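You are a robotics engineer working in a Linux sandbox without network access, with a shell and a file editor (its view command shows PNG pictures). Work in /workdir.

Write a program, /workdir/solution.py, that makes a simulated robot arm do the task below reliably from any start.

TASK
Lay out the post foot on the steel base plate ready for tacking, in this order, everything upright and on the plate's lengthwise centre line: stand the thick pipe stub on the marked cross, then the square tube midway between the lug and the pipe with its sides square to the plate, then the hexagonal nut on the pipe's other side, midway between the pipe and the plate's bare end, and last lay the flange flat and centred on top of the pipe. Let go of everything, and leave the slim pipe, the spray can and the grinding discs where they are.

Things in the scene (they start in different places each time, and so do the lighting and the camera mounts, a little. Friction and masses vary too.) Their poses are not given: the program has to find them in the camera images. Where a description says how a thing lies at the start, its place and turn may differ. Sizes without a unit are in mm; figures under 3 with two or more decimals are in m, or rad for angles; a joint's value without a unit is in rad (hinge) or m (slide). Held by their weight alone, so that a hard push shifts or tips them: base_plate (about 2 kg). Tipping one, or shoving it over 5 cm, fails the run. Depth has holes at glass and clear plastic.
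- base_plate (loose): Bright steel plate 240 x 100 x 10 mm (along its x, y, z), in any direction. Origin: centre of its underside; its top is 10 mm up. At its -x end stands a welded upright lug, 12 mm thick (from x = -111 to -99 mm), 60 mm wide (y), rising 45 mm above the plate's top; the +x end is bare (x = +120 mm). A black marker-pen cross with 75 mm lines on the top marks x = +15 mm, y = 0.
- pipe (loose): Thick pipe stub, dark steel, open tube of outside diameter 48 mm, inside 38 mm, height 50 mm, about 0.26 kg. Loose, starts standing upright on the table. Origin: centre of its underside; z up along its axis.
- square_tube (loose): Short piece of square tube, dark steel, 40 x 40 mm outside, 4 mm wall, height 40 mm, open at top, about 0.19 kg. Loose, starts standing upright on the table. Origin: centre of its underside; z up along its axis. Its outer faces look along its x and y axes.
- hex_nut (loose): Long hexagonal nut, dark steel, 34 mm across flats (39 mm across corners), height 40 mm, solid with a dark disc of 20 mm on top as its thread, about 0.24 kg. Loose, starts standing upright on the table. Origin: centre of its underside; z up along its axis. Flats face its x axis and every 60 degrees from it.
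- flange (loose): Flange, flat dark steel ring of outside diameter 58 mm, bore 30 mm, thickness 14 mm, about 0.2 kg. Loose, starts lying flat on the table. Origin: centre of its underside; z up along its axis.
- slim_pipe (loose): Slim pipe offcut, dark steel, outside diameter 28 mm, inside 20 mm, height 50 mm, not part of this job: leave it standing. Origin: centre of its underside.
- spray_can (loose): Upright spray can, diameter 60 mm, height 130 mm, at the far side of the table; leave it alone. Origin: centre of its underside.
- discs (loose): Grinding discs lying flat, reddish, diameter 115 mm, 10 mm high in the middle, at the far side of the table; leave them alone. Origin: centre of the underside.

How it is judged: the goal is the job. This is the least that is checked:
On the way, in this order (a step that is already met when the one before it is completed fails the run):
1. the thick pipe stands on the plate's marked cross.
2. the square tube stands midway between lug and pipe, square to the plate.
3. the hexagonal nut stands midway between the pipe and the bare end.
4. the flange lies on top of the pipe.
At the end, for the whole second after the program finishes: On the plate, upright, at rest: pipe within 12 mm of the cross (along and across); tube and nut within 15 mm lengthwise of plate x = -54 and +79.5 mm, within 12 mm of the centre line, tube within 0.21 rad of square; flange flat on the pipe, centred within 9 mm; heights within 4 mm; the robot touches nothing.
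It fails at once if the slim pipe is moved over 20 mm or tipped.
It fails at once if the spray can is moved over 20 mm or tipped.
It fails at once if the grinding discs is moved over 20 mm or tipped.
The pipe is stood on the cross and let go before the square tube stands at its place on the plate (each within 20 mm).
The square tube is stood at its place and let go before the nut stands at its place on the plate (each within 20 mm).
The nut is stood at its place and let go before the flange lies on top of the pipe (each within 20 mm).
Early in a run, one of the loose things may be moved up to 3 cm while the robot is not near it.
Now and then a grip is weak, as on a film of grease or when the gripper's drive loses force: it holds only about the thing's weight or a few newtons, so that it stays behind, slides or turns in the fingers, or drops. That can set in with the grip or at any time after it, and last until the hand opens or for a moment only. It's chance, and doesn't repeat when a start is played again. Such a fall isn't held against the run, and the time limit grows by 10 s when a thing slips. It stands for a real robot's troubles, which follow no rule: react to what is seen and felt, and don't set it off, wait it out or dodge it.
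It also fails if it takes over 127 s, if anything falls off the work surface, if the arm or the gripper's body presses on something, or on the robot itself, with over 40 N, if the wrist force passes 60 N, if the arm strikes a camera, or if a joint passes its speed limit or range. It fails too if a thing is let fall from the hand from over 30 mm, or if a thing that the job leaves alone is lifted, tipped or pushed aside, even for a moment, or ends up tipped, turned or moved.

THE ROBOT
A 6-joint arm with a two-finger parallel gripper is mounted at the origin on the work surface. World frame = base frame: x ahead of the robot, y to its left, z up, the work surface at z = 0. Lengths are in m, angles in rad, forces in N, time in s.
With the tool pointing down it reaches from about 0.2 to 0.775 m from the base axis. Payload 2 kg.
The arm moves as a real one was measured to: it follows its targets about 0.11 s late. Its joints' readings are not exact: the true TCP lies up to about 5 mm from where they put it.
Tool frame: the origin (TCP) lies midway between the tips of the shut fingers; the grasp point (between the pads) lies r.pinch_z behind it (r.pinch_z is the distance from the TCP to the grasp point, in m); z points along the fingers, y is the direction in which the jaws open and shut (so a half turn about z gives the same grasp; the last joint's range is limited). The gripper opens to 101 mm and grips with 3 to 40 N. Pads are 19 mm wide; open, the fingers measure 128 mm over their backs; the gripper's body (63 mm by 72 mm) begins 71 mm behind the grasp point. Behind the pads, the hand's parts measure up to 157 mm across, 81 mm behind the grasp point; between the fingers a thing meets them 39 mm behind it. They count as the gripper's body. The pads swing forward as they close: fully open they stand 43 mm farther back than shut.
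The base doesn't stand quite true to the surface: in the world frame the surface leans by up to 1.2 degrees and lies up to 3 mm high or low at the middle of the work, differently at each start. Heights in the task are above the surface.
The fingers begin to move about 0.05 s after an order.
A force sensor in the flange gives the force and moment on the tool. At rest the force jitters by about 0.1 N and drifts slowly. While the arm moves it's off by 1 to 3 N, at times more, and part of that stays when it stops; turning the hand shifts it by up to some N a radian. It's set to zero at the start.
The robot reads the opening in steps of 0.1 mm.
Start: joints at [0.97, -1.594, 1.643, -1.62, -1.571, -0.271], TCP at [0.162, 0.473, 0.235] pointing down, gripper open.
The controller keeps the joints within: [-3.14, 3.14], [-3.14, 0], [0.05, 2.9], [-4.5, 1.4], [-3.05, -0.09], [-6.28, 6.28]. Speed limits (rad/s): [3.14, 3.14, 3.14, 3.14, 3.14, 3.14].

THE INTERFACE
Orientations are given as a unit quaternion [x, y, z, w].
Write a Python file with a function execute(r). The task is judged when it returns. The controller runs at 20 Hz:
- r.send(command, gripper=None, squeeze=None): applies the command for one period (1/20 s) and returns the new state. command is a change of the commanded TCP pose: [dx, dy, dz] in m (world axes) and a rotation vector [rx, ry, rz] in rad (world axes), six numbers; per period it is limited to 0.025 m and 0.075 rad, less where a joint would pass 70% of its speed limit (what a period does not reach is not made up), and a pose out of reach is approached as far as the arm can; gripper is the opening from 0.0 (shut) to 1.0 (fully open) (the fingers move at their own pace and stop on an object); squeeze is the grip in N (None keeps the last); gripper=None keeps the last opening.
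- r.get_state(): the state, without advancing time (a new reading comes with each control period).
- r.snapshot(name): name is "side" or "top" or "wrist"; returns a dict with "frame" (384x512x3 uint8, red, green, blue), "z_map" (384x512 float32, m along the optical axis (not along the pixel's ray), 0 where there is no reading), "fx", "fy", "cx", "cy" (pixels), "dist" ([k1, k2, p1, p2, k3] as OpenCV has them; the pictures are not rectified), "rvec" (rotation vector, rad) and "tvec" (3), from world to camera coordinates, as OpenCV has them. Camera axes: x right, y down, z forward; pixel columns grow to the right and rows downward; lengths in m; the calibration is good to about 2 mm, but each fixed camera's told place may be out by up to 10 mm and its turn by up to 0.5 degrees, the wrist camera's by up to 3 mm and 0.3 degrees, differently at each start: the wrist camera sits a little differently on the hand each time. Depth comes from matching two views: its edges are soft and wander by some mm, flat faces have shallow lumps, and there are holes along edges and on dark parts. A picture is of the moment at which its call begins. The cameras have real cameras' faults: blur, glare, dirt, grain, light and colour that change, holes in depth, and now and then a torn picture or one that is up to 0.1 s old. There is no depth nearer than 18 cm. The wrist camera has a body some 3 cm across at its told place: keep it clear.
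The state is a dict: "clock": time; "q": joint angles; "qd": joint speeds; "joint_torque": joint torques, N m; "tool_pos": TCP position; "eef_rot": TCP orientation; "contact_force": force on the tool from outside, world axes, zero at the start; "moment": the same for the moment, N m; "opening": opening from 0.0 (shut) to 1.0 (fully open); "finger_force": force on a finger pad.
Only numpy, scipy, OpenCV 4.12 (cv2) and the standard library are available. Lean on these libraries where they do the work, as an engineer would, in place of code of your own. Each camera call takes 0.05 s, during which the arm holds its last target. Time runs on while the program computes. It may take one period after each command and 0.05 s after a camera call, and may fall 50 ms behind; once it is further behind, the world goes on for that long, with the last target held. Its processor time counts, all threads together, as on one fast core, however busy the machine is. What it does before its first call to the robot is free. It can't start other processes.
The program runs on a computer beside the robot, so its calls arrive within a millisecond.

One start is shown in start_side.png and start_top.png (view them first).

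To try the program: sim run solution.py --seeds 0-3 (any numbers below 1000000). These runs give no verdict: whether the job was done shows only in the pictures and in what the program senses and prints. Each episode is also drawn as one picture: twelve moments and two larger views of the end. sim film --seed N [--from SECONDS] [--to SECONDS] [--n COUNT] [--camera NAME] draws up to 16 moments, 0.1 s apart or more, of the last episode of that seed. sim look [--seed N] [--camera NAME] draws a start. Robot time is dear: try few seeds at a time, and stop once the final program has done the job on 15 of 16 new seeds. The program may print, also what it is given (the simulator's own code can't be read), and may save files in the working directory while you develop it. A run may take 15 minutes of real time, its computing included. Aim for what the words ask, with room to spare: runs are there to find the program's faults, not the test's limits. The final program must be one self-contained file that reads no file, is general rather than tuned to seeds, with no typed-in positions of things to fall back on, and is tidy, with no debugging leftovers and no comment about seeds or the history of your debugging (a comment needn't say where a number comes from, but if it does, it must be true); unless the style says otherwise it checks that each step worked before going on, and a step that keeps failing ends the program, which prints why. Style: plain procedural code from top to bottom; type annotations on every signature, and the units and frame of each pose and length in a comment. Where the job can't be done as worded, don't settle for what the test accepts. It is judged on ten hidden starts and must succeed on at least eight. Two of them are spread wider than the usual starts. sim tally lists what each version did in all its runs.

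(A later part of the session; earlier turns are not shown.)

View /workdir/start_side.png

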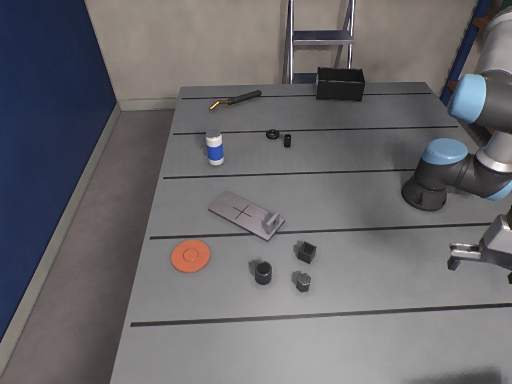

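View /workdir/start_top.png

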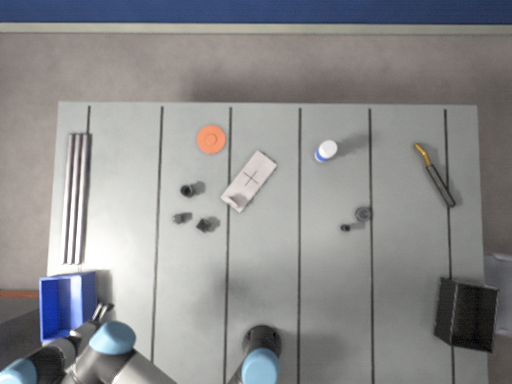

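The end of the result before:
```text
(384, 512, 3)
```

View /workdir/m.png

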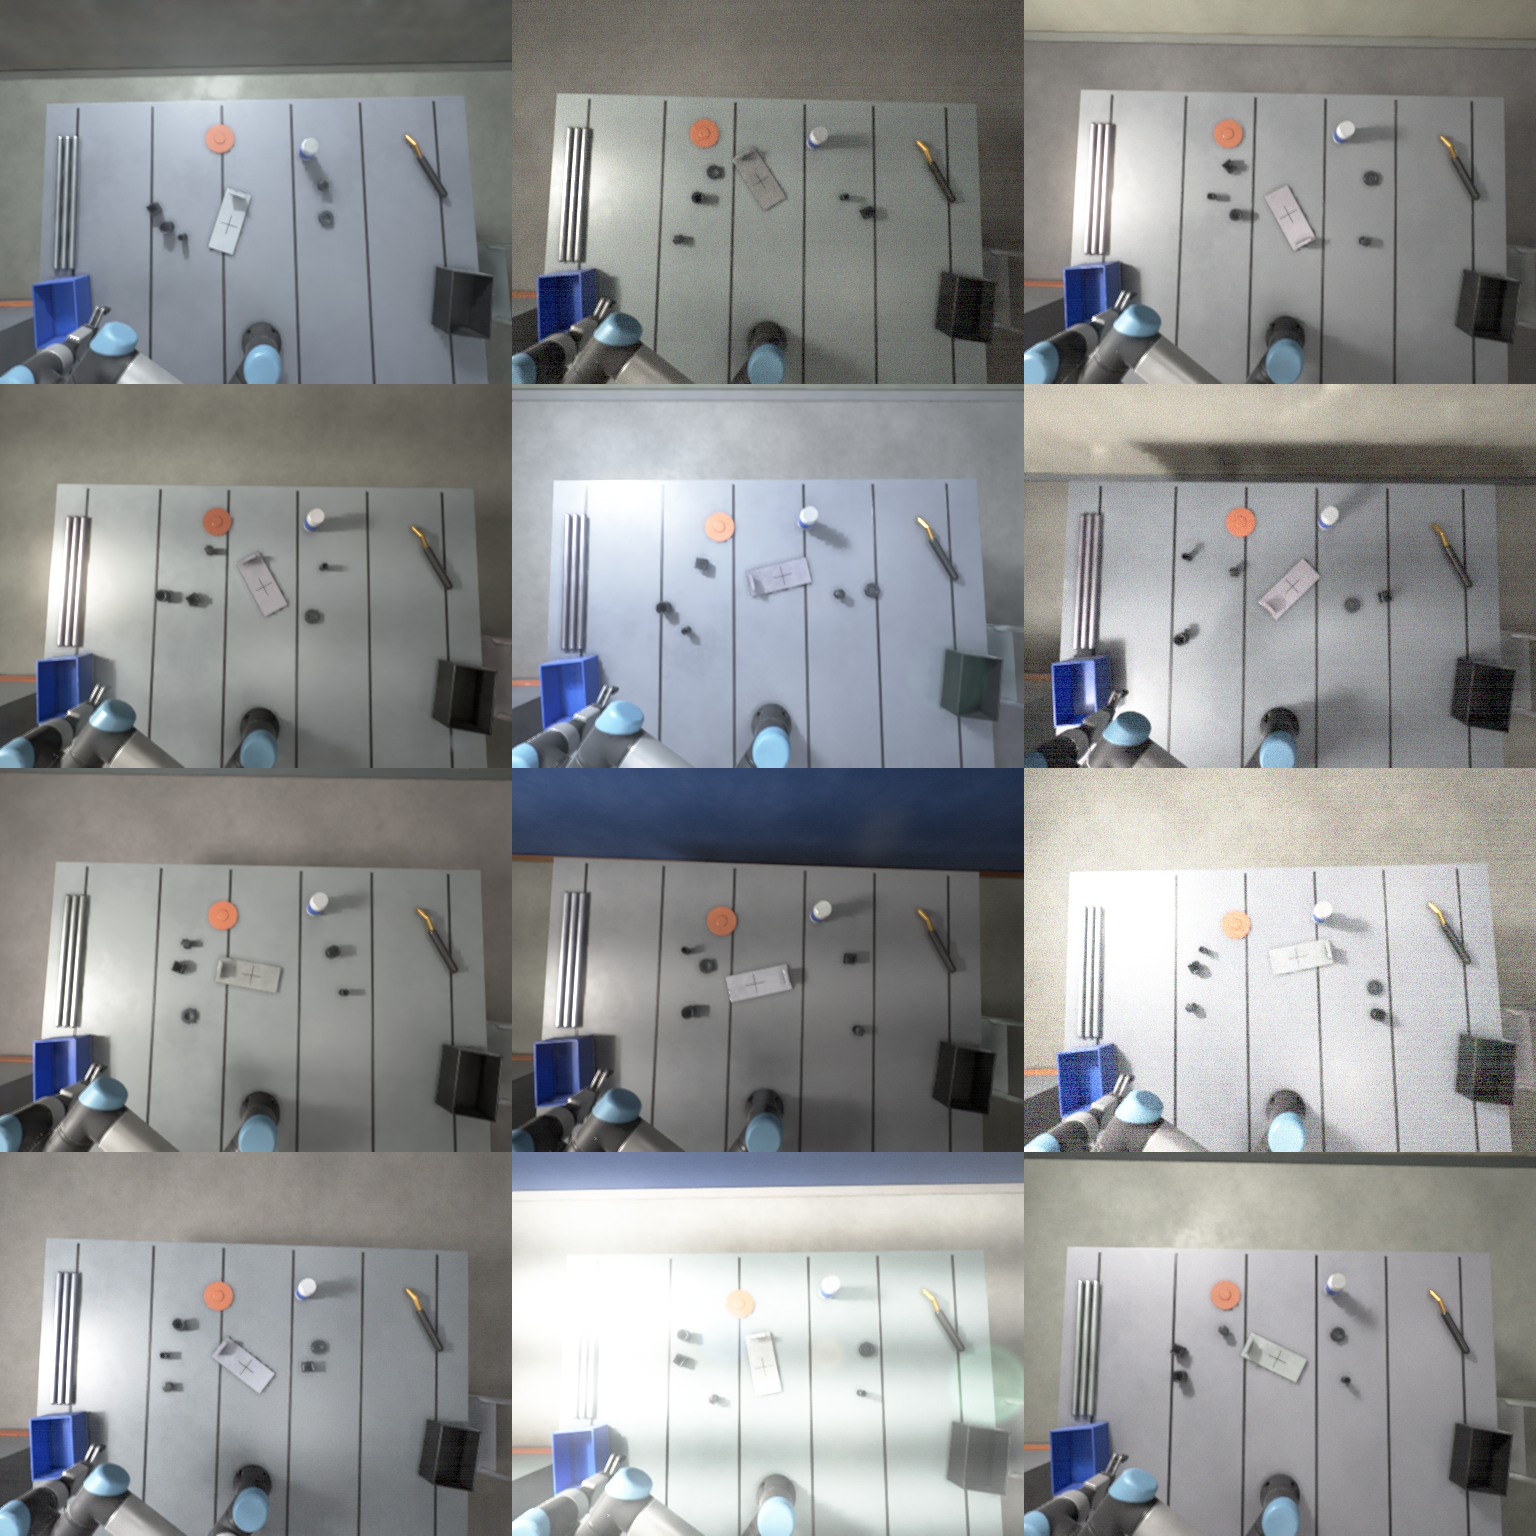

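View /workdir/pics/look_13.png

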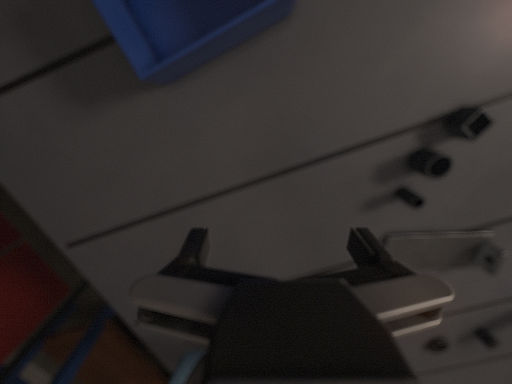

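```bash
cd /workdir; mkdir -p d; cat > e0.py <<'E'
import numpy as np, pickle, time
from scipy.spatial.transform import Rotation as R
def execute(r):
    s=r.get_state(); print(s, r.pinch_z, [a for a in dir(r) if a[0]!='_'])
    out={}
    for n in ('top','side','wrist'):
        p=r.snapshot(n); out[n]=p
        Rc=R.from_rotvec(np.ravel(p['rvec'])).as_matrix().T; t=-Rc@np.ravel(p['tvec'])
        print(n,{k:v for k,v in p.items() if k not in('frame','z_map')},t,Rc)
    Rt=R.from_quat(s['eef_rot']).as_matrix()
    print(Rt, Rt.T@(t-s['tool_pos']), Rt.T@Rc)
    pickle.dump(out,open('d/e0.pkl','wb'))
E
sim run e0.py --seeds 1
```

```text
seed 1: ran (1.45 s)
  peaks (forces smoothed over 0.04 s; joint_speed as a share of its limit): {'wrist_N': 0.03, 'joint_speed': 0.0}
  printed:
    {'clock': 0.0, 'q': array([ 0.969708, -1.593888,  1.6434  , -1.620312, -1.5708  , -0.271296]), 'qd': array([-0.00067825,  0.00059949, -0.00267005, -0.00040058,  0.00349669,
            0.0027608 ]), 'joint_torque': array([ -0.40018877, -20.82177741, -22.51846128,  -2.47582019,
             0.02366137,   0.04842798]), 'tool_pos': array([0.16191363, 0.47305603, 0.23498929]), 'eef_rot': array([8.13586674e-01, 5.81443654e-01, 2.35415075e-06, 1.09735687e-06]), 'contact_force': array([0., 0., 0.]), 'moment': array([0.00834971, 0.00556615, 0.00314626]), 'finger_force': 0.0, 'opening': 1.0} 0.015 ['Unreachable', 'get_state', 'pinch_z', 'send', 'snapshot']
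    top {'fx': 304.08000000000004, 'fy': 304.08000000000004, 'cx': 255.58, 'cy': 193.74, 'dist': array([0., 0., 0., 0., 0.]), 'rvec': array([ 2.16421782, -2.20835351,  0.06916917]), 'tvec': array([0.03399812, 0.55596426, 1.15968503])} [0.47866053 0.0201692  1.19398442] [[-0.02006832 -0.99761102  0.06610228]
     [-0.99979234  0.02025841  0.00220655]
     [-0.0035404  -0.06604427 -0.99781041]]
    side {'fx': 345.12, 'fy': 344.74666666666667, 'cx': 263.21733333333333, 'cy': 191.98, 'dist': array([-5.457e-02,  6.415e-02,  2.800e-04, -1.000e-05, -2.073e-02]), 'rvec': array([ 0.12182772,  2.85246817, -1.22149967]), 'tvec': array([ 0.55513193, -0.01878522,  1.22291607])} [0.63252878 0.84669679 0.82889078] [[-0.9962678   0.05781269 -0.06409491]
     [ 0.08628299  0.68757955 -0.72096436]
     [ 0.00238946 -0.72380388 -0.69000162]]
    wrist {'fx': 214.81066666666666, 'fy': 214.81066666666666, 'cx': 255.5, 'cy': 191.5, 'dist': array([0., 0., 0., 0., 0.]), 'rvec': array([-2.68278444,  0.44706557,  0.0975242 ]), 'tvec': array([0.01906133, 0.37262581, 0.61766297])} [0.17507691 0.56853167 0.40846137] [[ 9.45920087e-01 -2.95171262e-01 -1.34570114e-01]
     [-3.24399210e-01 -8.61438950e-01 -3.90753231e-01]
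     [-5.84813197e-04  4.13275769e-01 -9.10605731e-01]]
    [[ 3.23846554e-01  9.46109618e-01  5.10671374e-06]
     [ 9.46109618e-01 -3.23846554e-01  9.52022169e-07]
     [ 2.55450898e-06  4.52320189e-06 -1.00000000e+00]] [ 0.09459374 -0.01846477 -0.17347192] [[-5.84254176e-04 -9.10604817e-01 -4.13277784e-01]
     [ 9.99999656e-01 -2.88465558e-04 -7.78110657e-04]
     [ 5.89334905e-04 -4.13278096e-01  9.10604671e-01]]
1 run
```

```bash
cd /workdir; cat > viz.py <<'E'
import numpy as np, cv2, pickle
from scipy.spatial.transform import Rotation as R
def cloud(p):
    K=np.array([[p['fx'],0,p['cx']],[0,p['fy'],p['cy']],[0,0,1]])
    u,v=np.meshgrid(np.arange(512.),np.arange(384.))
    n=cv2.undistortPoints(np.stack([u,v],-1).reshape(-1,1,2),K,np.array(p['dist'])).reshape(384,512,2)
    z=p['z_map']; P=np.dstack([n*z[...,None],z])
    Rc=R.from_rotvec(np.ravel(p['rvec'])).as_matrix()
    W=(P-np.ravel(p['tvec']))@Rc; W[z==0]=np.nan
    return W
def pair(p,lo=-0.02,hi=0.07):
    W=cloud(p); h=np.nan_to_num((W[...,2]-lo)/(hi-lo))
    c=cv2.applyColorMap((np.clip(h,0,1)*255).astype(np.uint8),cv2.COLORMAP_TURBO); c[p['z_map']==0]=0
    return np.hstack([p['frame'][...,::-1],c])
E
python3 -c "
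from viz import *
o=pickle.load(open('d/e0.pkl','rb'))
cv2.imwrite('m.png',cv2.resize(np.vstack([pair(o[n]) for n in o]),None,fx=1.5,fy=1.5,interpolation=0))"
```

View /workdir/m.png

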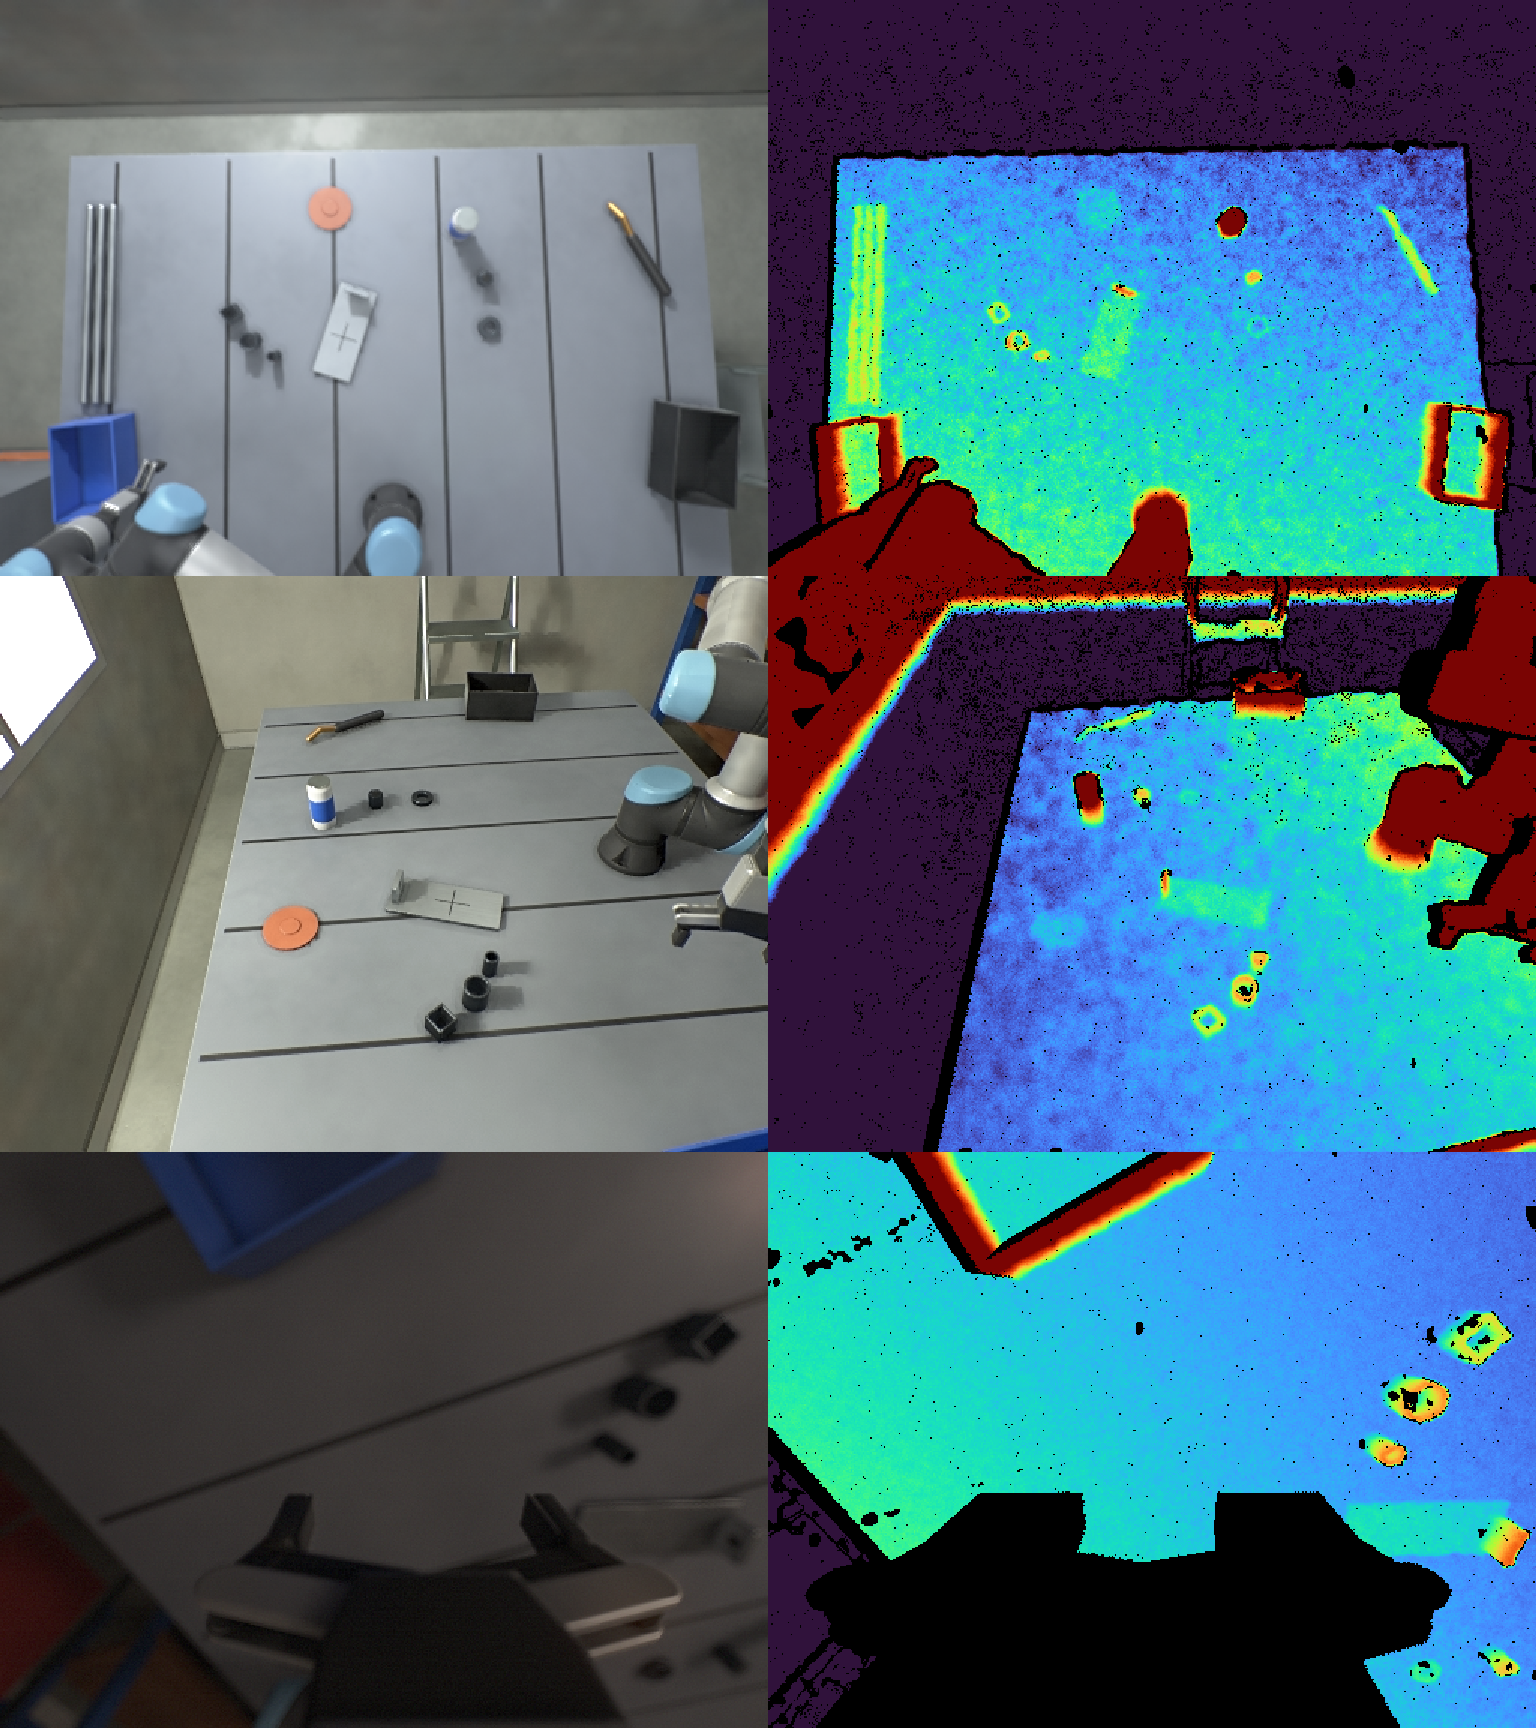

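```bash
cd /workdir; cat > e1.py <<'E'
import numpy as np, pickle, time, cv2, os
from scipy.spatial.transform import Rotation as R
def cloud(p):
    u,v=np.meshgrid(np.arange(512.),np.arange(384.))
    z=p['z_map']; P=np.dstack([(u-p['cx'])/p['fx']*z,(v-p['cy'])/p['fy']*z,z])
    Rc=R.from_rotvec(np.ravel(p['rvec'])).as_matrix()
    return ((P-np.ravel(p['tvec']))@Rc)[z>0]
def execute(r):
    s=r.get_state(); cmd=[s['tool_pos'].copy(),R.from_quat(s['eef_rot'])]
    log=[];shots=[]
    def move(p,yaw,g=None,v=0.35):
        Rg=R.from_euler('z',yaw)*R.from_euler('x',np.pi)
        d=np.array(p)-cmd[0]; w=(Rg*cmd[1].inv()).as_rotvec()
        n=int(max(np.linalg.norm(d)/v*1.5,np.linalg.norm(w)/1.2*1.5,0.3)*20)
        t=np.linspace(0,1,n+1); f=np.diff(3*t*t-2*t**3)
        for k in f: log.append(r.send(np.r_[d*k,w*k],gripper=g))
        for k in range(7): log.append(r.send(np.zeros(6)))
        cmd[:]=np.array(p),Rg
        print(np.round(log[-1]['tool_pos']-p,4),log[-1]['clock'],log[-1]['contact_force'].round(1),log[-1]['opening'])
    def shot(tag):
        for i in range(2):
            p=r.snapshot('wrist');p['tag']=tag;p['state']=r.get_state();shots.append(p)
        return p
    for n in('top','side'):
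        p=r.snapshot(n);p['tag']=n;shots.append(p)
    pts=[]
    for b in (0.6,0,-0.6):
        move([0.52*np.cos(b),0.52*np.sin(b),0.28],b)
        W=cloud(shot('survey'))
        W=W[(np.hypot(W[:,0],W[:,1])>0.25)&(W[:,0]>0.2)&(W[:,0]<0.8)&(abs(W[:,1])<0.5)]
        A=np.c_[W[:,:2],np.ones(len(W))];m=abs(W[:,2])<0.03
        for th in(0.01,0.005,0.003,0.003):
            c=np.linalg.lstsq(A[m],W[m,2],rcond=None)[0];h=W[:,2]-A@c;m=abs(h)<th
        print(c);pts.append(np.c_[W[:,:2],h])
    P=np.vstack(pts);P=P[P[:,2]>0.007]
    G=np.zeros((300,300),np.uint8);G[(P[:,0]/0.004).astype(int),((P[:,1]+0.6)/0.004).astype(int)]=1
    n,l,st,ce=cv2.connectedComponentsWithStats(G)
    T=[(ce[i][1]*0.004+.002,ce[i][0]*0.004-0.598,st[i][4]) for i in range(1,n) if st[i][4]>30]
    T=sorted([t for t in T if t[0]<0.7],key=lambda t:t[1]);print(T)
    for x,y,a in T:
        z=0.17 if a>600 else 0.15
        move([x-0.075,y-0.018,z],0,g=0.7)
        shot('close')
    i=0
    while os.path.exists(f'd/e1_{i}.pkl'):i+=1
    pickle.dump((shots,log),open(f'd/e1_{i}.pkl','wb'))
E
for s in 1 2 11; do sim run e1.py --seeds $s; done
```

```text
seed 1: ran (13.8 s)
  peaks (forces smoothed over 0.04 s; joint_speed as a share of its limit): {'wrist_N': 2.22, 'joint_speed': 0.4}
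  printed:
    [ 0. -0.  0.] 1.8 [-3.3 -0.5  0.1] 1.0
    [-0.02678839 -0.00263683  0.00993577]
    [-0. -0. -0.] 3.55 [-7.1  1.2  0.2] 1.0
    [-0.02563306  0.0030562   0.00978082]
    [-0. -0. -0.] 5.3 [-8.6  4.   0.7] 1.0
    [-0.02168686  0.00730995  0.00983977]
    [(np.float64(0.4640469483568075), np.float64(-0.2609671361502347), np.int32(213)), (np.float64(0.5894904458598726), np.float64(-0.25726114649681525), np.int32(157)), (np.float64(0.4573526153846154), np.float64(0.11616861538461543), np.int32(1625)), (np.float64(0.39294252873563223), np.float64(0.293448275862069), np.int32(87)), (np.float64(0.42940425531914894), np.float64(0.34742553191489367), np.int32(188)), (np.float64(0.506568306010929), np.float64(0.4129945355191257), np.int32(183))]
    [-0. -0. -0.] 6.5 [-7.3  0.4  0.1] 0.7
    [-0.  0. -0.] 7.45 [-7.5  0.   0.3] 0.7
    [-0. -0.  0.] 9.55 [-6.7  0.4 -0.2] 0.7
    [-0. -0.  0.] 10.8 [-6.4 -0.4 -0.4] 0.7
    [-0. -0. -0.] 11.55 [-6.1 -0.1  0.3] 0.7
    [-0.     -0.     -0.0001] 12.4 [-7.2 -0.2  0.5] 0.7
seed 1 drawn, picture: /workdir/pics/film_2_1.png
1 run
seed 2: ran (13.4 s, 0.05 s of it while the program computed)
  peaks (forces smoothed over 0.04 s; joint_speed as a share of its limit): {'wrist_N': 1.92, 'joint_speed': 0.41}
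  printed:
    [ 0. -0. -0.] 1.8 [-1.7 -1.5 -0. ] 1.0
    [-0.00310608  0.01000823 -0.00200735]
    [ 0. -0. -0.] 3.55 [-1.4 -1.6  0.3] 1.0
    [-0.0041746   0.01423995 -0.00207695]
    [ 0. -0.  0.] 5.3 [-3.2 -0.8 -0.1] 1.0
    [-0.0028516   0.01829101 -0.00204235]
    [(np.float64(0.5147514450867052), np.float64(-0.34910982658959533), np.int32(346)), (np.float64(0.6195011709601873), np.float64(0.04327166276346606), np.int32(1708)), (np.float64(0.6376666666666666), np.float64(0.2196111111111111), np.int32(216)), (np.float64(0.5320961538461538), np.float64(0.2749807692307693), np.int32(208)), (np.float64(0.37093693693693697), np.float64(0.3410630630630631), np.int32(111))]
    [-0.  0. -0.] 6.5 [-2.2 -2.3 -0.5] 0.7
    [0. 0. 0.] 8.65 [-1.4 -2.3 -0.3] 0.7
    [-0.  0. -0.] 9.85 [-2.1 -1.7  0.4] 0.7
    [-0.  0.  0.] 10.8 [-1.2 -1.5  0.2] 0.7
    [0. 0. 0.] 11.95 [-1.1 -1.8  0.9] 0.7
seed 2 drawn, picture: /workdir/pics/film_3_2.png
1 run
seed 11: ran (15.26 s, 0.06 s of it while the program computed)
  peaks (forces smoothed over 0.04 s; joint_speed as a share of its limit): {'wrist_N': 2.15, 'joint_speed': 0.39}
  printed:
    [ 0. -0. -0.] 1.8 [-2.1  0.1  1. ] 1.0
    [ 0.00136826 -0.0123074  -0.00656261]
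    [ 0. -0. -0.] 3.55 [-2.   2.5  0.3] 1.0
    [-0.00096522 -0.00780179 -0.00642485]
    [ 0. -0. -0.] 5.3 [-2.   3.5  0.4] 1.0
    [-0.0002376  -0.00274489 -0.00633912]
    [(np.float64(0.5468251121076233), np.float64(-0.363219730941704), np.int32(223)), (np.float64(0.3739080459770115), np.float64(-0.33905747126436775), np.int32(87)), (np.float64(0.4970102347983143), np.float64(0.04511619506321496), np.int32(1661)), (np.float64(0.3507022900763359), np.float64(0.23106870229007637), np.int32(131)), (np.float64(0.6105308056872039), np.float64(0.338739336492891), np.int32(211)), (np.float64(0.5024976958525346), np.float64(0.3765622119815669), np.int32(217))]
    [ 0. -0. -0.] 6.5 [-2.4  1.9  0.8] 0.7
    [ 0. -0.  0.] 7.65 [-1.5  1.   0.7] 0.7
    [-0. -0. -0.] 9.8 [-2.2  2.   1. ] 0.7
    [ 0. -0. -0.] 11.25 [-1.9  0.8  0.3] 0.7
    [-0.     -0.     -0.0001] 12.9 [-2.3  1.5 -0.3] 0.7
    [ 0. -0.  0.] 13.8 [-2.   1.3 -0.3] 0.7
seed 11 drawn, picture: /workdir/pics/film_4_11.png
1 run
```

```bash
cd /workdir; cat >> viz.py <<'E'
def flat(p):
    W=cloud(p); ok=np.isfinite(W[...,2]); Q=W[ok]; A=np.c_[Q[:,:2],np.ones(len(Q))]; m=abs(Q[:,2])<0.03
    for th in(0.01,0.005,0.003,0.002,0.002):
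        c=np.linalg.lstsq(A[m],Q[m,2],rcond=None)[0];h=Q[:,2]-A@c;m=abs(h)<th
    W[...,2]-=W[...,0]*c[0]+W[...,1]*c[1]+c[2]
    return W,c
def pair2(p,lo=-0.005,hi=0.06):
    W,_=flat(p); h=np.nan_to_num((W[...,2]-lo)/(hi-lo))
    c=cv2.applyColorMap((np.clip(h,0,1)*255).astype(np.uint8),cv2.COLORMAP_TURBO); c[p['z_map']==0]=0
    return p['frame'][...,::-1],c
E
python3 -c "
from viz import *
rows=[];cl=[]
for i in range(3):
    sh,log=pickle.load(open(f'd/e1_{i}.pkl','rb'))
    S=[pair2(p) for p in sh if p['tag']=='survey'][::2]
    rows+=[np.hstack([s[0][:280] for s in S]),np.hstack([s[1][:280] for s in S])]
    C=[pair2(p) for p in sh if p['tag']=='close'][::2]
    C=(C+C)[:6]
    cl+=[np.hstack([s[k][50:180,191:321] for s in C]) for k in (0,1)]
cv2.imwrite('m.png',np.vstack(rows));cv2.imwrite('m2.png',cv2.resize(np.vstack(cl),None,fx=2,fy=2,interpolation=0))"
```

View /workdir/m.png

View /workdir/m2.png

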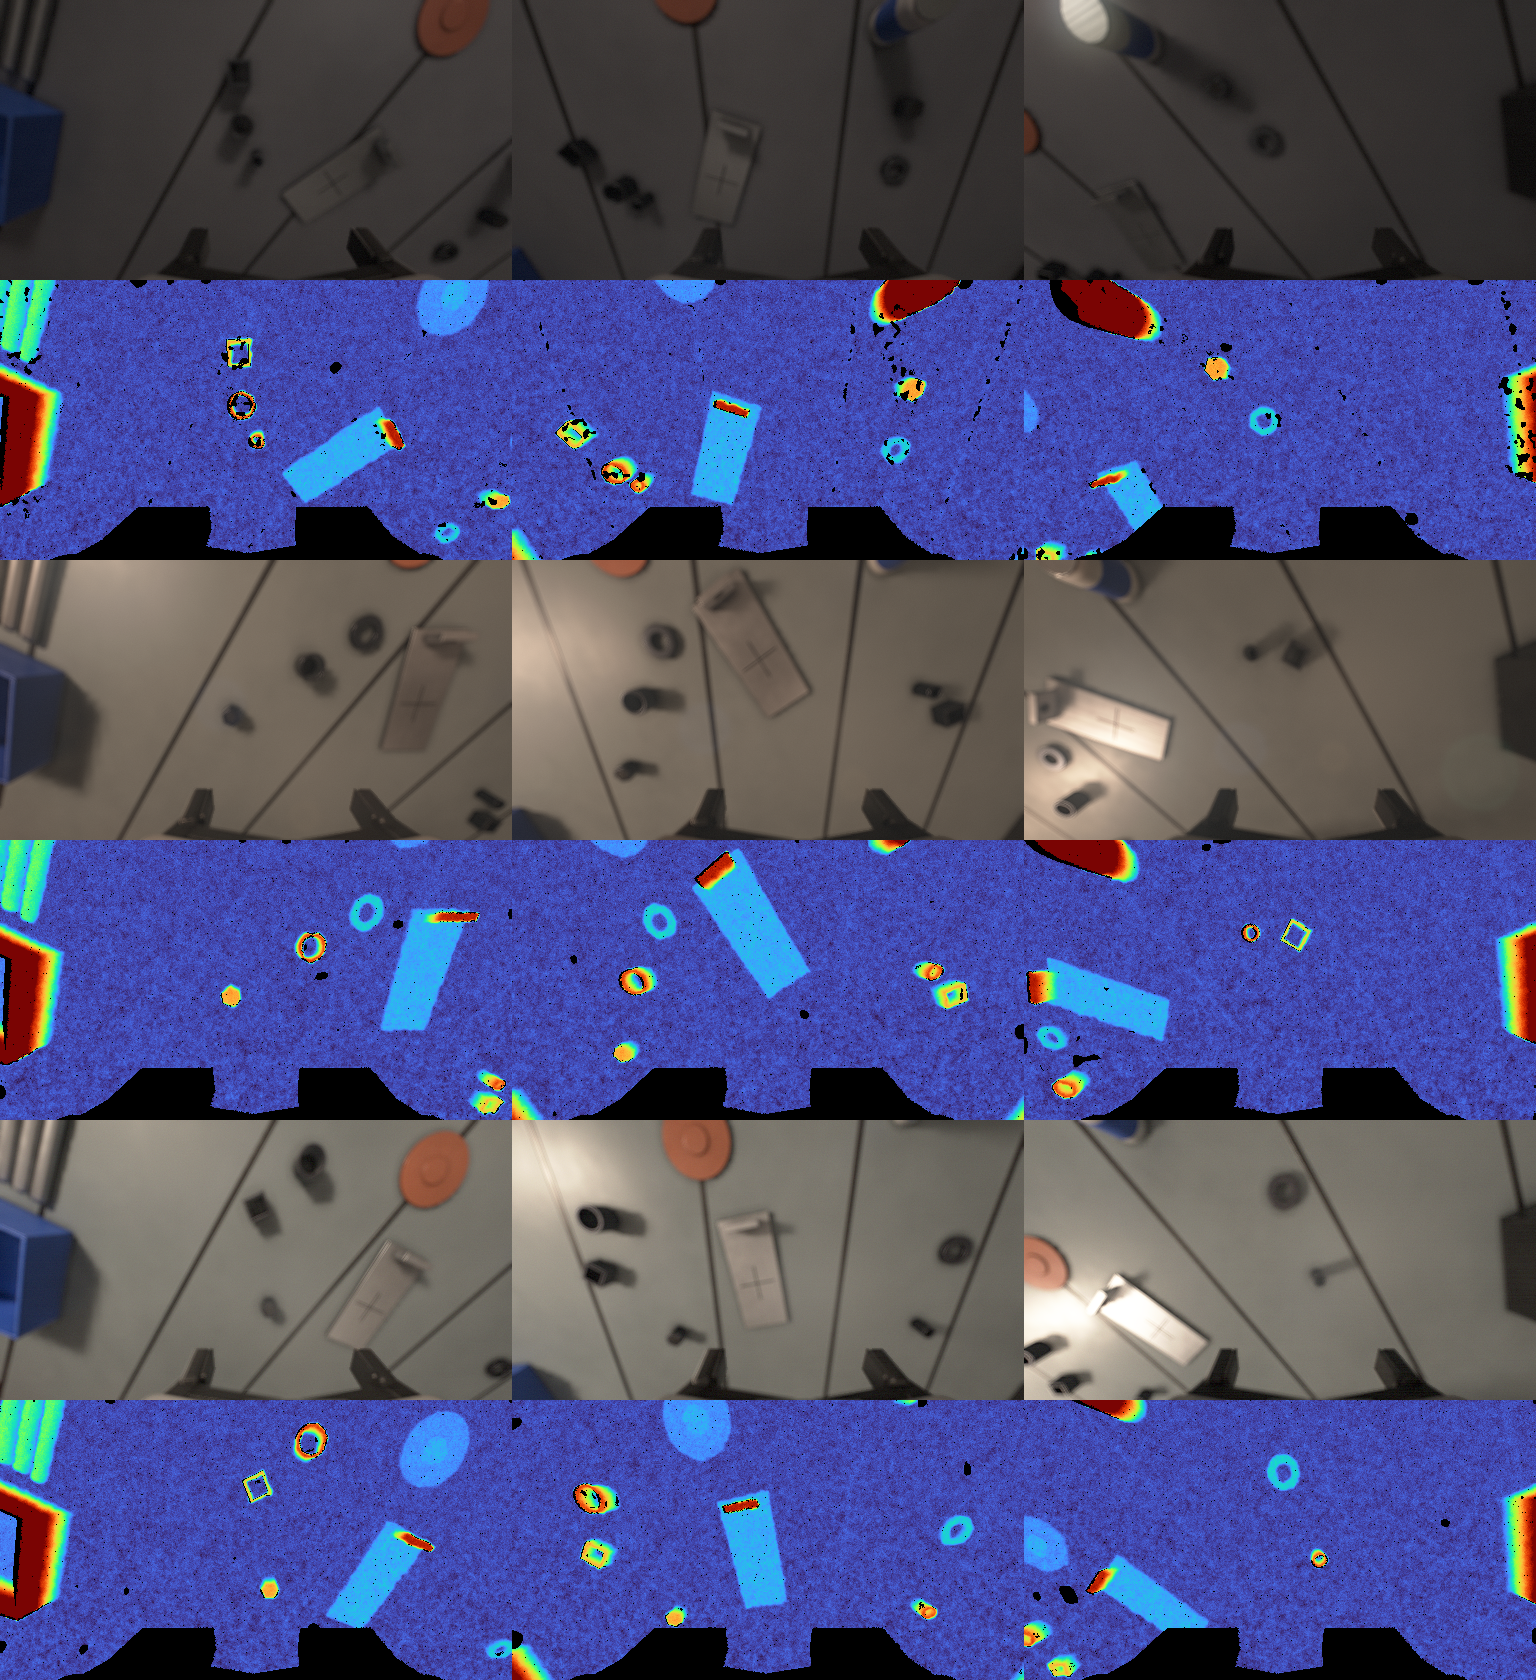

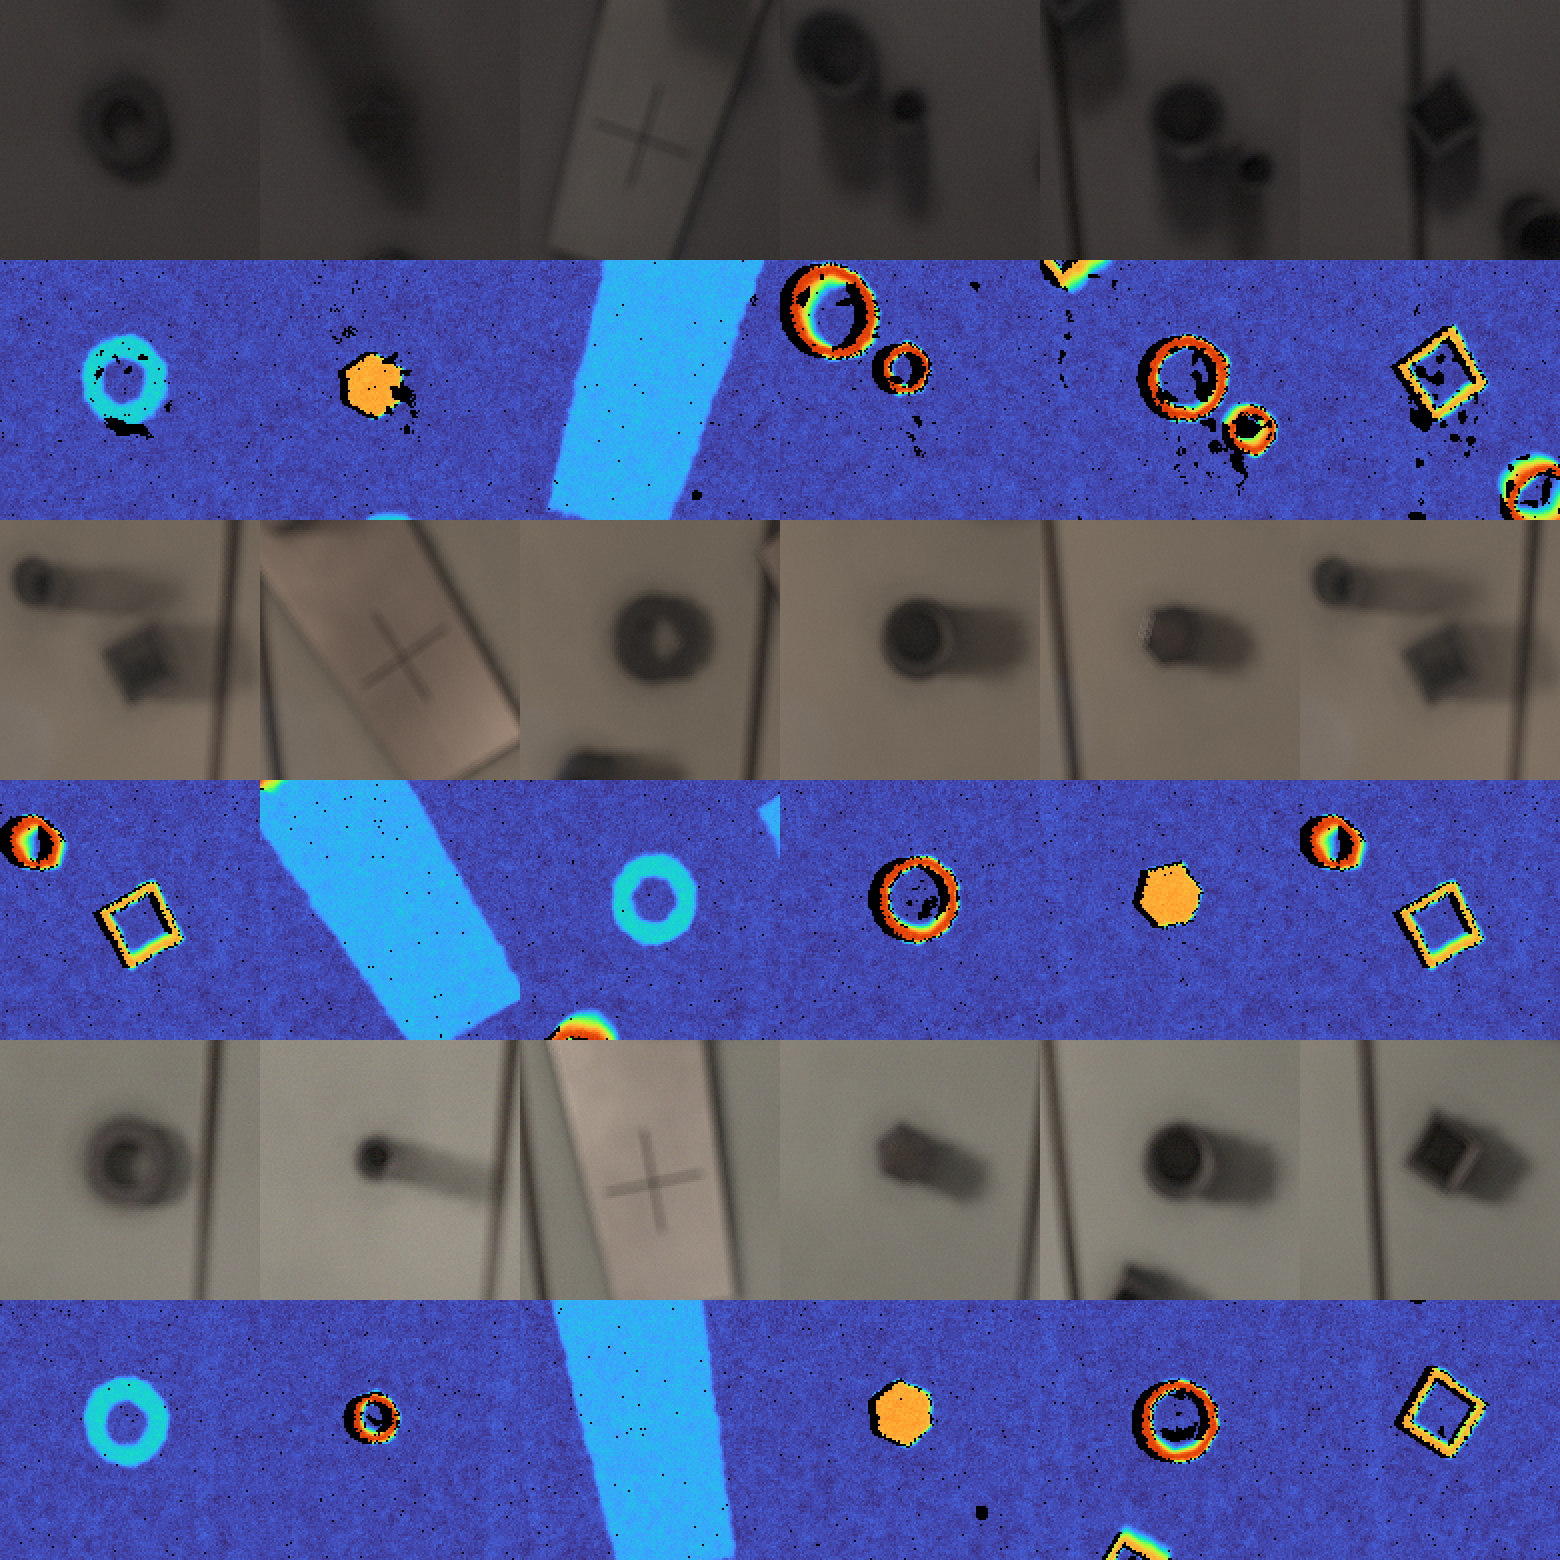

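```bash
cd /workdir; mkdir -p src; cat > src/a_head.py <<'E'
"""Lay out a post foot (pipe, square tube, nut, flange) on its base plate.

Everything is found in the wrist camera's depth picture, by matching the outline of a
thing's top face against a slice through the scene at the height of that face.

Units are m, rad, N and s throughout. Frames:
  world  the robot's base frame; "height" is measured from the table, which leans in it.
  plate  origin under the plate's centre, x from the lug towards the bare end.
  hand   origin at the TCP, z up, x towards the wrist camera, y along the jaws' travel.
A "pose" is [x, y, yaw] in the world frame unless a comment names another frame.
"""
from typing import Any

import cv2
import numpy as np
from scipy.spatial.transform import Rotation

# Top faces. width (across flats or diameter), length, bore and height are in m;
# sides is 0 for a round outline; turn is the yaw after which the outline repeats, in rad.
SHAPES = {
    "pipe": dict(width=0.048, bore=0.038, height=0.050, sides=0, turn=0.0),
    "tube": dict(width=0.040, bore=0.032, height=0.040, sides=4, turn=np.pi / 2),
    "nut": dict(width=0.034, bore=0.0, height=0.040, sides=6, turn=np.pi / 3),
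    "flange": dict(width=0.058, bore=0.030, height=0.014, sides=0, turn=0.0),
    "plate": dict(width=0.100, length=0.240, bore=0.0, height=0.010, sides=4, turn=np.pi),
}
E
cat > src/c_vision.py <<'E'


# ---------------------------------------------------------------- seeing

def make_view(shot: dict, shift: np.ndarray) -> dict:
    """Turn a wrist snapshot into heights above the table.

    shift: correction to the camera's told place, [x, y, z] in m, world frame.
    The view holds "eye" (camera place, m, world), "rot" (world to camera), "lens" (pixels),
    "points" (m, world, per pixel), "table" ([a, b, c] of z = a x + b y + c, m, world) and
    "height" (m above the table, per pixel, NaN where there is no reading).
    """
    rot = Rotation.from_rotvec(np.ravel(shot["rvec"])).as_matrix()
    eye = shift - rot.T @ np.ravel(shot["tvec"])
    lens = np.array([[shot["fx"], 0, shot["cx"]], [0, shot["fy"], shot["cy"]], [0, 0, 1]])
    depth = np.where(shot["z_map"] > 0, shot["z_map"], np.nan)
    rows, cols = np.indices(depth.shape)
    rays = np.dstack([cols, rows, np.ones(depth.shape)]) @ (np.linalg.inv(lens).T @ rot)
    points = eye + rays * depth[..., None]

    sample = points[::4, ::4].reshape(-1, 3)
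    sample = sample[np.abs(sample[:, 2]) < 0.04]
    if len(sample) < 500:
        raise RuntimeError("the wrist camera does not see the table")
    basis = np.column_stack([sample[:, :2], np.ones(len(sample))])
    flat = np.ones(len(sample), bool)
    for band in (0.012, 0.006, 0.004, 0.003, 0.002, 0.002):  # m
        table = np.linalg.lstsq(basis[flat], sample[flat, 2], rcond=None)[0]
        flat = np.abs(sample[:, 2] - basis @ table) < band
    height = points[..., 2] - points[..., :2] @ table[:2] - table[2]
    return dict(eye=eye, rot=rot, lens=lens, points=points, table=table,
                height=height.astype(np.float32))


def table_z(view: dict, xy: np.ndarray) -> float:
    """World z of the table at xy (m, world)."""
    return float(view["table"] @ [xy[0], xy[1], 1.0])


def slice_heights(view: dict, level: float, centre: np.ndarray, half: int, cell: float) -> np.ndarray:
    """Heights (m) seen through a square grid lying `level` m above the table.

    The grid has 2 * half + 1 cells of `cell` m a side around centre (m, world);
    its columns run along world x and its rows along world y.
    """
    a, b, _ = view["table"]
    corner = centre[:2] - half * cell
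    origin = np.array([*corner, table_z(view, corner) + level]) - view["eye"]
    to_pixel = view["lens"] @ view["rot"] @ np.column_stack(
        [[cell, 0, a * cell], [0, cell, b * cell], origin])
    return cv2.warpPerspective(view["height"], to_pixel, (2 * half + 1, 2 * half + 1),
                               flags=cv2.INTER_NEAREST | cv2.WARP_INVERSE_MAP, borderValue=np.nan)


def outline_template(shape: dict, yaw: float, half: int, cell: float) -> np.ndarray:
    """Weights summing to +1/2 on a top face turned by yaw (rad, world) and -1/2 beside it.

    The grid has 2 * half + 1 cells of `cell` m a side.
    """
    y, x = np.mgrid[-half:half + 1, -half:half + 1].astype(np.float32) * cell
    if shape["sides"]:
        normals = yaw + np.arange(shape["sides"] // 2) * 2 * np.pi / shape["sides"]
        spans = [np.abs(x * float(np.cos(n)) + y * float(np.sin(n))) for n in normals]
        spans[0] -= (shape.get("length", shape["width"]) - shape["width"]) / 2
        radius = np.max(spans, axis=0)
    else:
        radius = np.hypot(x, y)
    solid = np.clip((shape["width"] / 2 - radius) / cell + 0.5, 0, 1)
    bore = np.clip((shape["bore"] / 2 - radius) / cell + 0.5, 0, 1) * (shape["bore"] > 0)
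    face = solid - bore
    beside = (1 - face) * (radius < shape["width"] / 2 + BORDER) * (radius > shape["bore"] / 2 - BORDER)
    return (face / face.sum() - beside / beside.sum()).astype(np.float32) / 2


def match(view: dict, name: str, base: float, centre: np.ndarray, reach: float,
          yaws: np.ndarray, cell: float) -> tuple[np.ndarray, float]:
    """Best pose of a thing standing `base` m above the table, and its score (1 is perfect).

    Searches within `reach` m of centre (m, world) in steps of `cell` m, at yaws (rad, world).
    """
    shape = SHAPES[name]
    level = base + shape["height"]
    band = min(shape["height"] / 2, 0.007)  # m either side of the level that count as on it
    size = int((np.hypot(shape.get("length", shape["width"]), shape["width"]) / 2 + 1.5 * BORDER) / cell)
    steps = int(reach / cell)
    above = slice_heights(view, level, centre, size + steps, cell) - level
    # Something higher hides the plate without speaking against it; no reading says nothing.
    higher = 0.0 if name == "plate" else -1.0
    evidence = np.select([above < -band, above <= 0.005, above > 0.005], [-1.0, 1.0, higher], 0.0)
    evidence = evidence.astype(np.float32)
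    best_pose, best_score = np.zeros(3), -np.inf
    for yaw in yaws:
        scores = cv2.matchTemplate(evidence, outline_template(shape, yaw, size, cell), cv2.TM_CCORR)
        _, score, _, where = cv2.minMaxLoc(scores)
        if score > best_score:
            best_pose = np.array([*(centre[:2] + (np.array(where) - steps) * cell), yaw])
            best_score = score
    return best_pose, best_score


def search(view: dict, name: str, base: float, centre: np.ndarray, reach: float) -> tuple[np.ndarray, float]:
    """Coarse pose and score of a thing at any yaw; base, centre and reach as for match."""
    yaws = np.arange(0, max(SHAPES[name]["turn"], 0.01), np.radians(10))
    return match(view, name, base, centre, reach, yaws, 0.004 if name == "plate" else 0.002)


def refine(view: dict, name: str, base: float, pose: np.ndarray, reach: float) -> tuple[np.ndarray, float]:
    """Fine pose and score of a thing near a rough pose; base and reach as for match."""
    coarse, fine = (np.arange(-15, 16, 3), np.arange(-2, 2.1, 0.5)) if SHAPES[name]["sides"] else ([0], [0])
    pose, _ = match(view, name, base, pose, reach, pose[2] + np.radians(coarse), 0.002)
    return match(view, name, base, pose, 0.004, pose[2] + np.radians(fine), 0.001)
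E
cat > t1.py <<'E'
import pickle,time
exec(open('src/a_head.py').read()+"BORDER=0.008\n"+open('src/c_vision.py').read())
cv2.setNumThreads(1)
np.set_printoptions(precision=3,suppress=True)
for i in range(3):
    sh,log=pickle.load(open(f'd/e1_{i}.pkl','rb'))
    print('----',i)
    for p in sh[2::2]:
        t=time.process_time()
        v=make_view(p,np.zeros(3)); t1=time.process_time()
        o=[]
        for n in SHAPES:
            if p['tag']=='survey': ps,s=search(v,n,0,v['eye'][:2]*0.85,0.27)
            else:
                ps,s=search(v,n,0,v['eye'],0.03); ps,s=refine(v,n,0,ps,0.006)
            o.append(f'{n} {ps} {s:.2f}' if s>0.45 else f'{n} {s:.2f}')
        print(p['tag'],' | '.join(o),round(t1-t,3),round(time.process_time()-t1,3))
sh,log=pickle.load(open(f'd/e1_0.pkl','rb'))
print(np.array([[l['clock'],*l['contact_force'],l['opening']] for l in log[90:190:2]]))
E
OMP_NUM_THREADS=1 python3 t1.py
```

```text
---- 0
survey pipe [0.438 0.354 0.   ] 0.51 | tube [0.506 0.404 0.698] 0.46 | nut 0.37 | flange 0.27 | plate [0.458 0.116 2.793] 0.69 0.018 0.035
survey pipe 0.20 | tube 0.21 | nut [ 0.59  -0.246  0.524] 0.68 | flange [ 0.466 -0.254  0.   ] 0.63 | plate [0.454 0.116 2.793] 0.76 0.011 0.032
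survey pipe 0.12 | tube 0.18 | nut [ 0.588 -0.244  0.524] 0.81 | flange [ 0.464 -0.256  0.   ] 0.80 | plate 0.15 0.007 0.032
close pipe 0.11 | tube 0.11 | nut 0.04 | flange [ 0.464 -0.257  0.   ] 0.83 | plate 0.09 0.011 0.082
close pipe 0.10 | tube 0.15 | nut [ 0.588 -0.246  0.497] 0.78 | flange 0.12 | plate 0.03 0.007 0.078
close pipe 0.00 | tube 0.00 | nut 0.00 | flange 0.14 | plate [0.456 0.118 2.827] 0.84 0.007 0.079
close pipe 0.16 | tube 0.11 | nut 0.24 | flange 0.07 | plate 0.08 0.006 0.078
close pipe [0.432 0.338 0.   ] 0.66 | tube 0.18 | nut 0.16 | flange 0.17 | plate 0.12 0.006 0.079
close pipe 0.11 | tube [0.511 0.406 0.593] 0.68 | nut 0.21 | flange 0.14 | plate 0.10 0.006 0.076
---- 1
survey pipe [0.534 0.27  0.   ] 0.63 | tube 0.29 | nut [0.376 0.34  0.175] 0.85 | flange [0.638 0.218 0.   ] 0.89 | plate [0.622 0.044 0.524] 0.63 0.017 0.031
survey pipe [0.534 0.268 0.   ] 0.60 | tube 0.38 | nut 0.22 | flange [0.636 0.218 0.   ] 0.86 | plate [0.614 0.044 0.524] 0.66 0.007 0.03
survey pipe 0.11 | tube [ 0.5   -0.354  0.524] 0.51 | nut 0.24 | flange 0.25 | plate 0.30 0.007 0.03
close pipe 0.06 | tube [ 0.5   -0.356  0.489] 0.74 | nut 0.18 | flange 0.13 | plate 0.07 0.007 0.083
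close pipe 0.01 | tube 0.01 | nut 0.00 | flange 0.14 | plate [0.618 0.043 0.593] 0.85 0.009 0.081
close pipe 0.00 | tube 0.00 | nut 0.00 | flange [0.637 0.217 0.   ] 0.91 | plate 0.10 0.006 0.08
close pipe [0.535 0.27  0.   ] 0.67 | tube 0.18 | nut 0.15 | flange 0.15 | plate 0.06 0.006 0.08
close pipe 0.08 | tube 0.13 | nut [0.376 0.342 0.201] 0.85 | flange 0.10 | plate 0.03 0.007 0.085
---- 2
survey pipe [0.61  0.334 0.   ] 0.64 | tube 0.43 | nut [0.358 0.232 0.524] 0.85 | flange 0.27 | plate [0.498 0.044 0.175] 0.73 0.007 0.032
survey pipe 0.12 | tube 0.13 | nut [0.356 0.234 0.698] 0.78 | flange 0.28 | plate [0.494 0.044 0.175] 0.82 0.007 0.033
survey pipe 0.13 | tube 0.16 | nut 0.40 | flange [ 0.544 -0.358  0.   ] 0.85 | plate 0.17 0.008 0.033
close pipe 0.01 | tube 0.01 | nut 0.00 | flange [ 0.544 -0.36   0.   ] 0.89 | plate 0.09 0.007 0.082
close pipe 0.10 | tube 0.06 | nut 0.29 | flange 0.06 | plate 0.02 0.007 0.079
close pipe 0.00 | tube 0.01 | nut 0.00 | flange 0.14 | plate [0.493 0.046 0.192] 0.86 0.007 0.083
close pipe 0.09 | tube 0.13 | nut [0.355 0.237 0.611] 0.86 | flange 0.11 | plate 0.04 0.008 0.074
close pipe [0.611 0.334 0.   ] 0.65 | tube 0.18 | nut 0.14 | flange 0.17 | plate 0.09 0.006 0.074
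close pipe 0.14 | tube [0.507 0.369 0.986] 0.69 | nut 0.17 | flange 0.17 | plate 0.04 0.006 0.077
[[ 4.85  -8.188  1.801  0.645  1.   ]
 [ 4.95  -9.542  1.06  -0.644  1.   ]
 [ 5.05  -9.555  3.242  0.265  1.   ]
 [ 5.15  -8.677  3.856  0.852  1.   ]
 [ 5.25  -8.877  4.074  0.513  1.   ]
 [ 5.45  -8.733  3.853  0.908  1.   ]
 [ 5.55  -7.632  2.86   1.614  0.938]
 [ 5.65  -7.453  3.007 -0.637  0.842]
 [ 5.75  -7.607  4.227 -0.462  0.713]
 [ 5.85  -8.296  1.074 -0.156  0.7  ]
 [ 5.95  -9.55   1.619 -1.197  0.7  ]
 [ 6.05  -6.504 -0.591  0.881  0.7  ]
 [ 6.15  -6.996  1.093 -0.871  0.7  ]
 [ 6.25  -7.136  1.216  0.275  0.7  ]
 [ 6.35  -7.609  0.322 -0.419  0.7  ]
 [ 6.45  -7.4    0.5    0.106  0.7  ]
 [ 6.65  -7.88   0.714  0.184  0.7  ]
 [ 6.75  -8.831  0.036  0.282  0.7  ]
 [ 6.85  -8.724  1.255 -1.115  0.7  ]
 [ 6.95  -9.759  0.941  0.812  0.7  ]
 [ 7.05  -4.166  0.22  -0.914  0.7  ]
 [ 7.15  -5.064  2.021 -0.191  0.7  ]
 [ 7.25  -7.153  0.094 -0.208  0.7  ]
 [ 7.35  -7.678 -0.179  0.238  0.7  ]
 [ 7.45  -7.488  0.016  0.301  0.7  ]
 [ 7.65  -7.071 -1.117  0.267  0.7  ]
 [ 7.75  -6.354 -2.172  1.332  0.7  ]
 [ 7.85  -7.252  0.176 -0.095  0.7  ]
 [ 7.95  -4.644 -0.781  1.245  0.7  ]
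 [ 8.05  -8.089  0.98  -1.354  0.7  ]
 [ 8.15  -5.921 -1.452  0.16   0.7  ]
 [ 8.25  -8.445  0.202 -0.049  0.7  ]
 [ 8.35  -8.543 -0.088 -0.056  0.7  ]
 [ 8.45  -5.319  0.211 -0.541  0.7  ]
 [ 8.55  -7.406  1.12   0.314  0.7  ]
 [ 8.65  -7.118  0.25  -0.08   0.7  ]
 [ 8.75  -6.382  0.489  0.001  0.7  ]
 [ 8.85  -6.38  -0.261  0.469  0.7  ]
 [ 8.95  -7.866  0.936 -0.908  0.7  ]
 [ 9.05  -5.38   0.791 -0.12   0.7  ]
 [ 9.15  -6.395  0.441  1.081  0.7  ]
 [ 9.25  -6.44   1.195  0.093  0.7  ]
 [ 9.35  -7.072  0.622  0.061  0.7  ]
 [ 9.45  -6.939  0.233 -0.018  0.7  ]
 [ 9.55  -6.683  0.357 -0.194  0.7  ]
 [ 9.75  -6.851 -0.677  1.102  0.7  ]
 [ 9.85  -6.342 -1.925  0.651  0.7  ]
 [ 9.95  -5.939 -1.292 -0.962  0.7  ]
 [10.05  -3.847  0.173  1.536  0.7  ]
 [10.15  -6.184 -0.338  2.069  0.7  ]]
```

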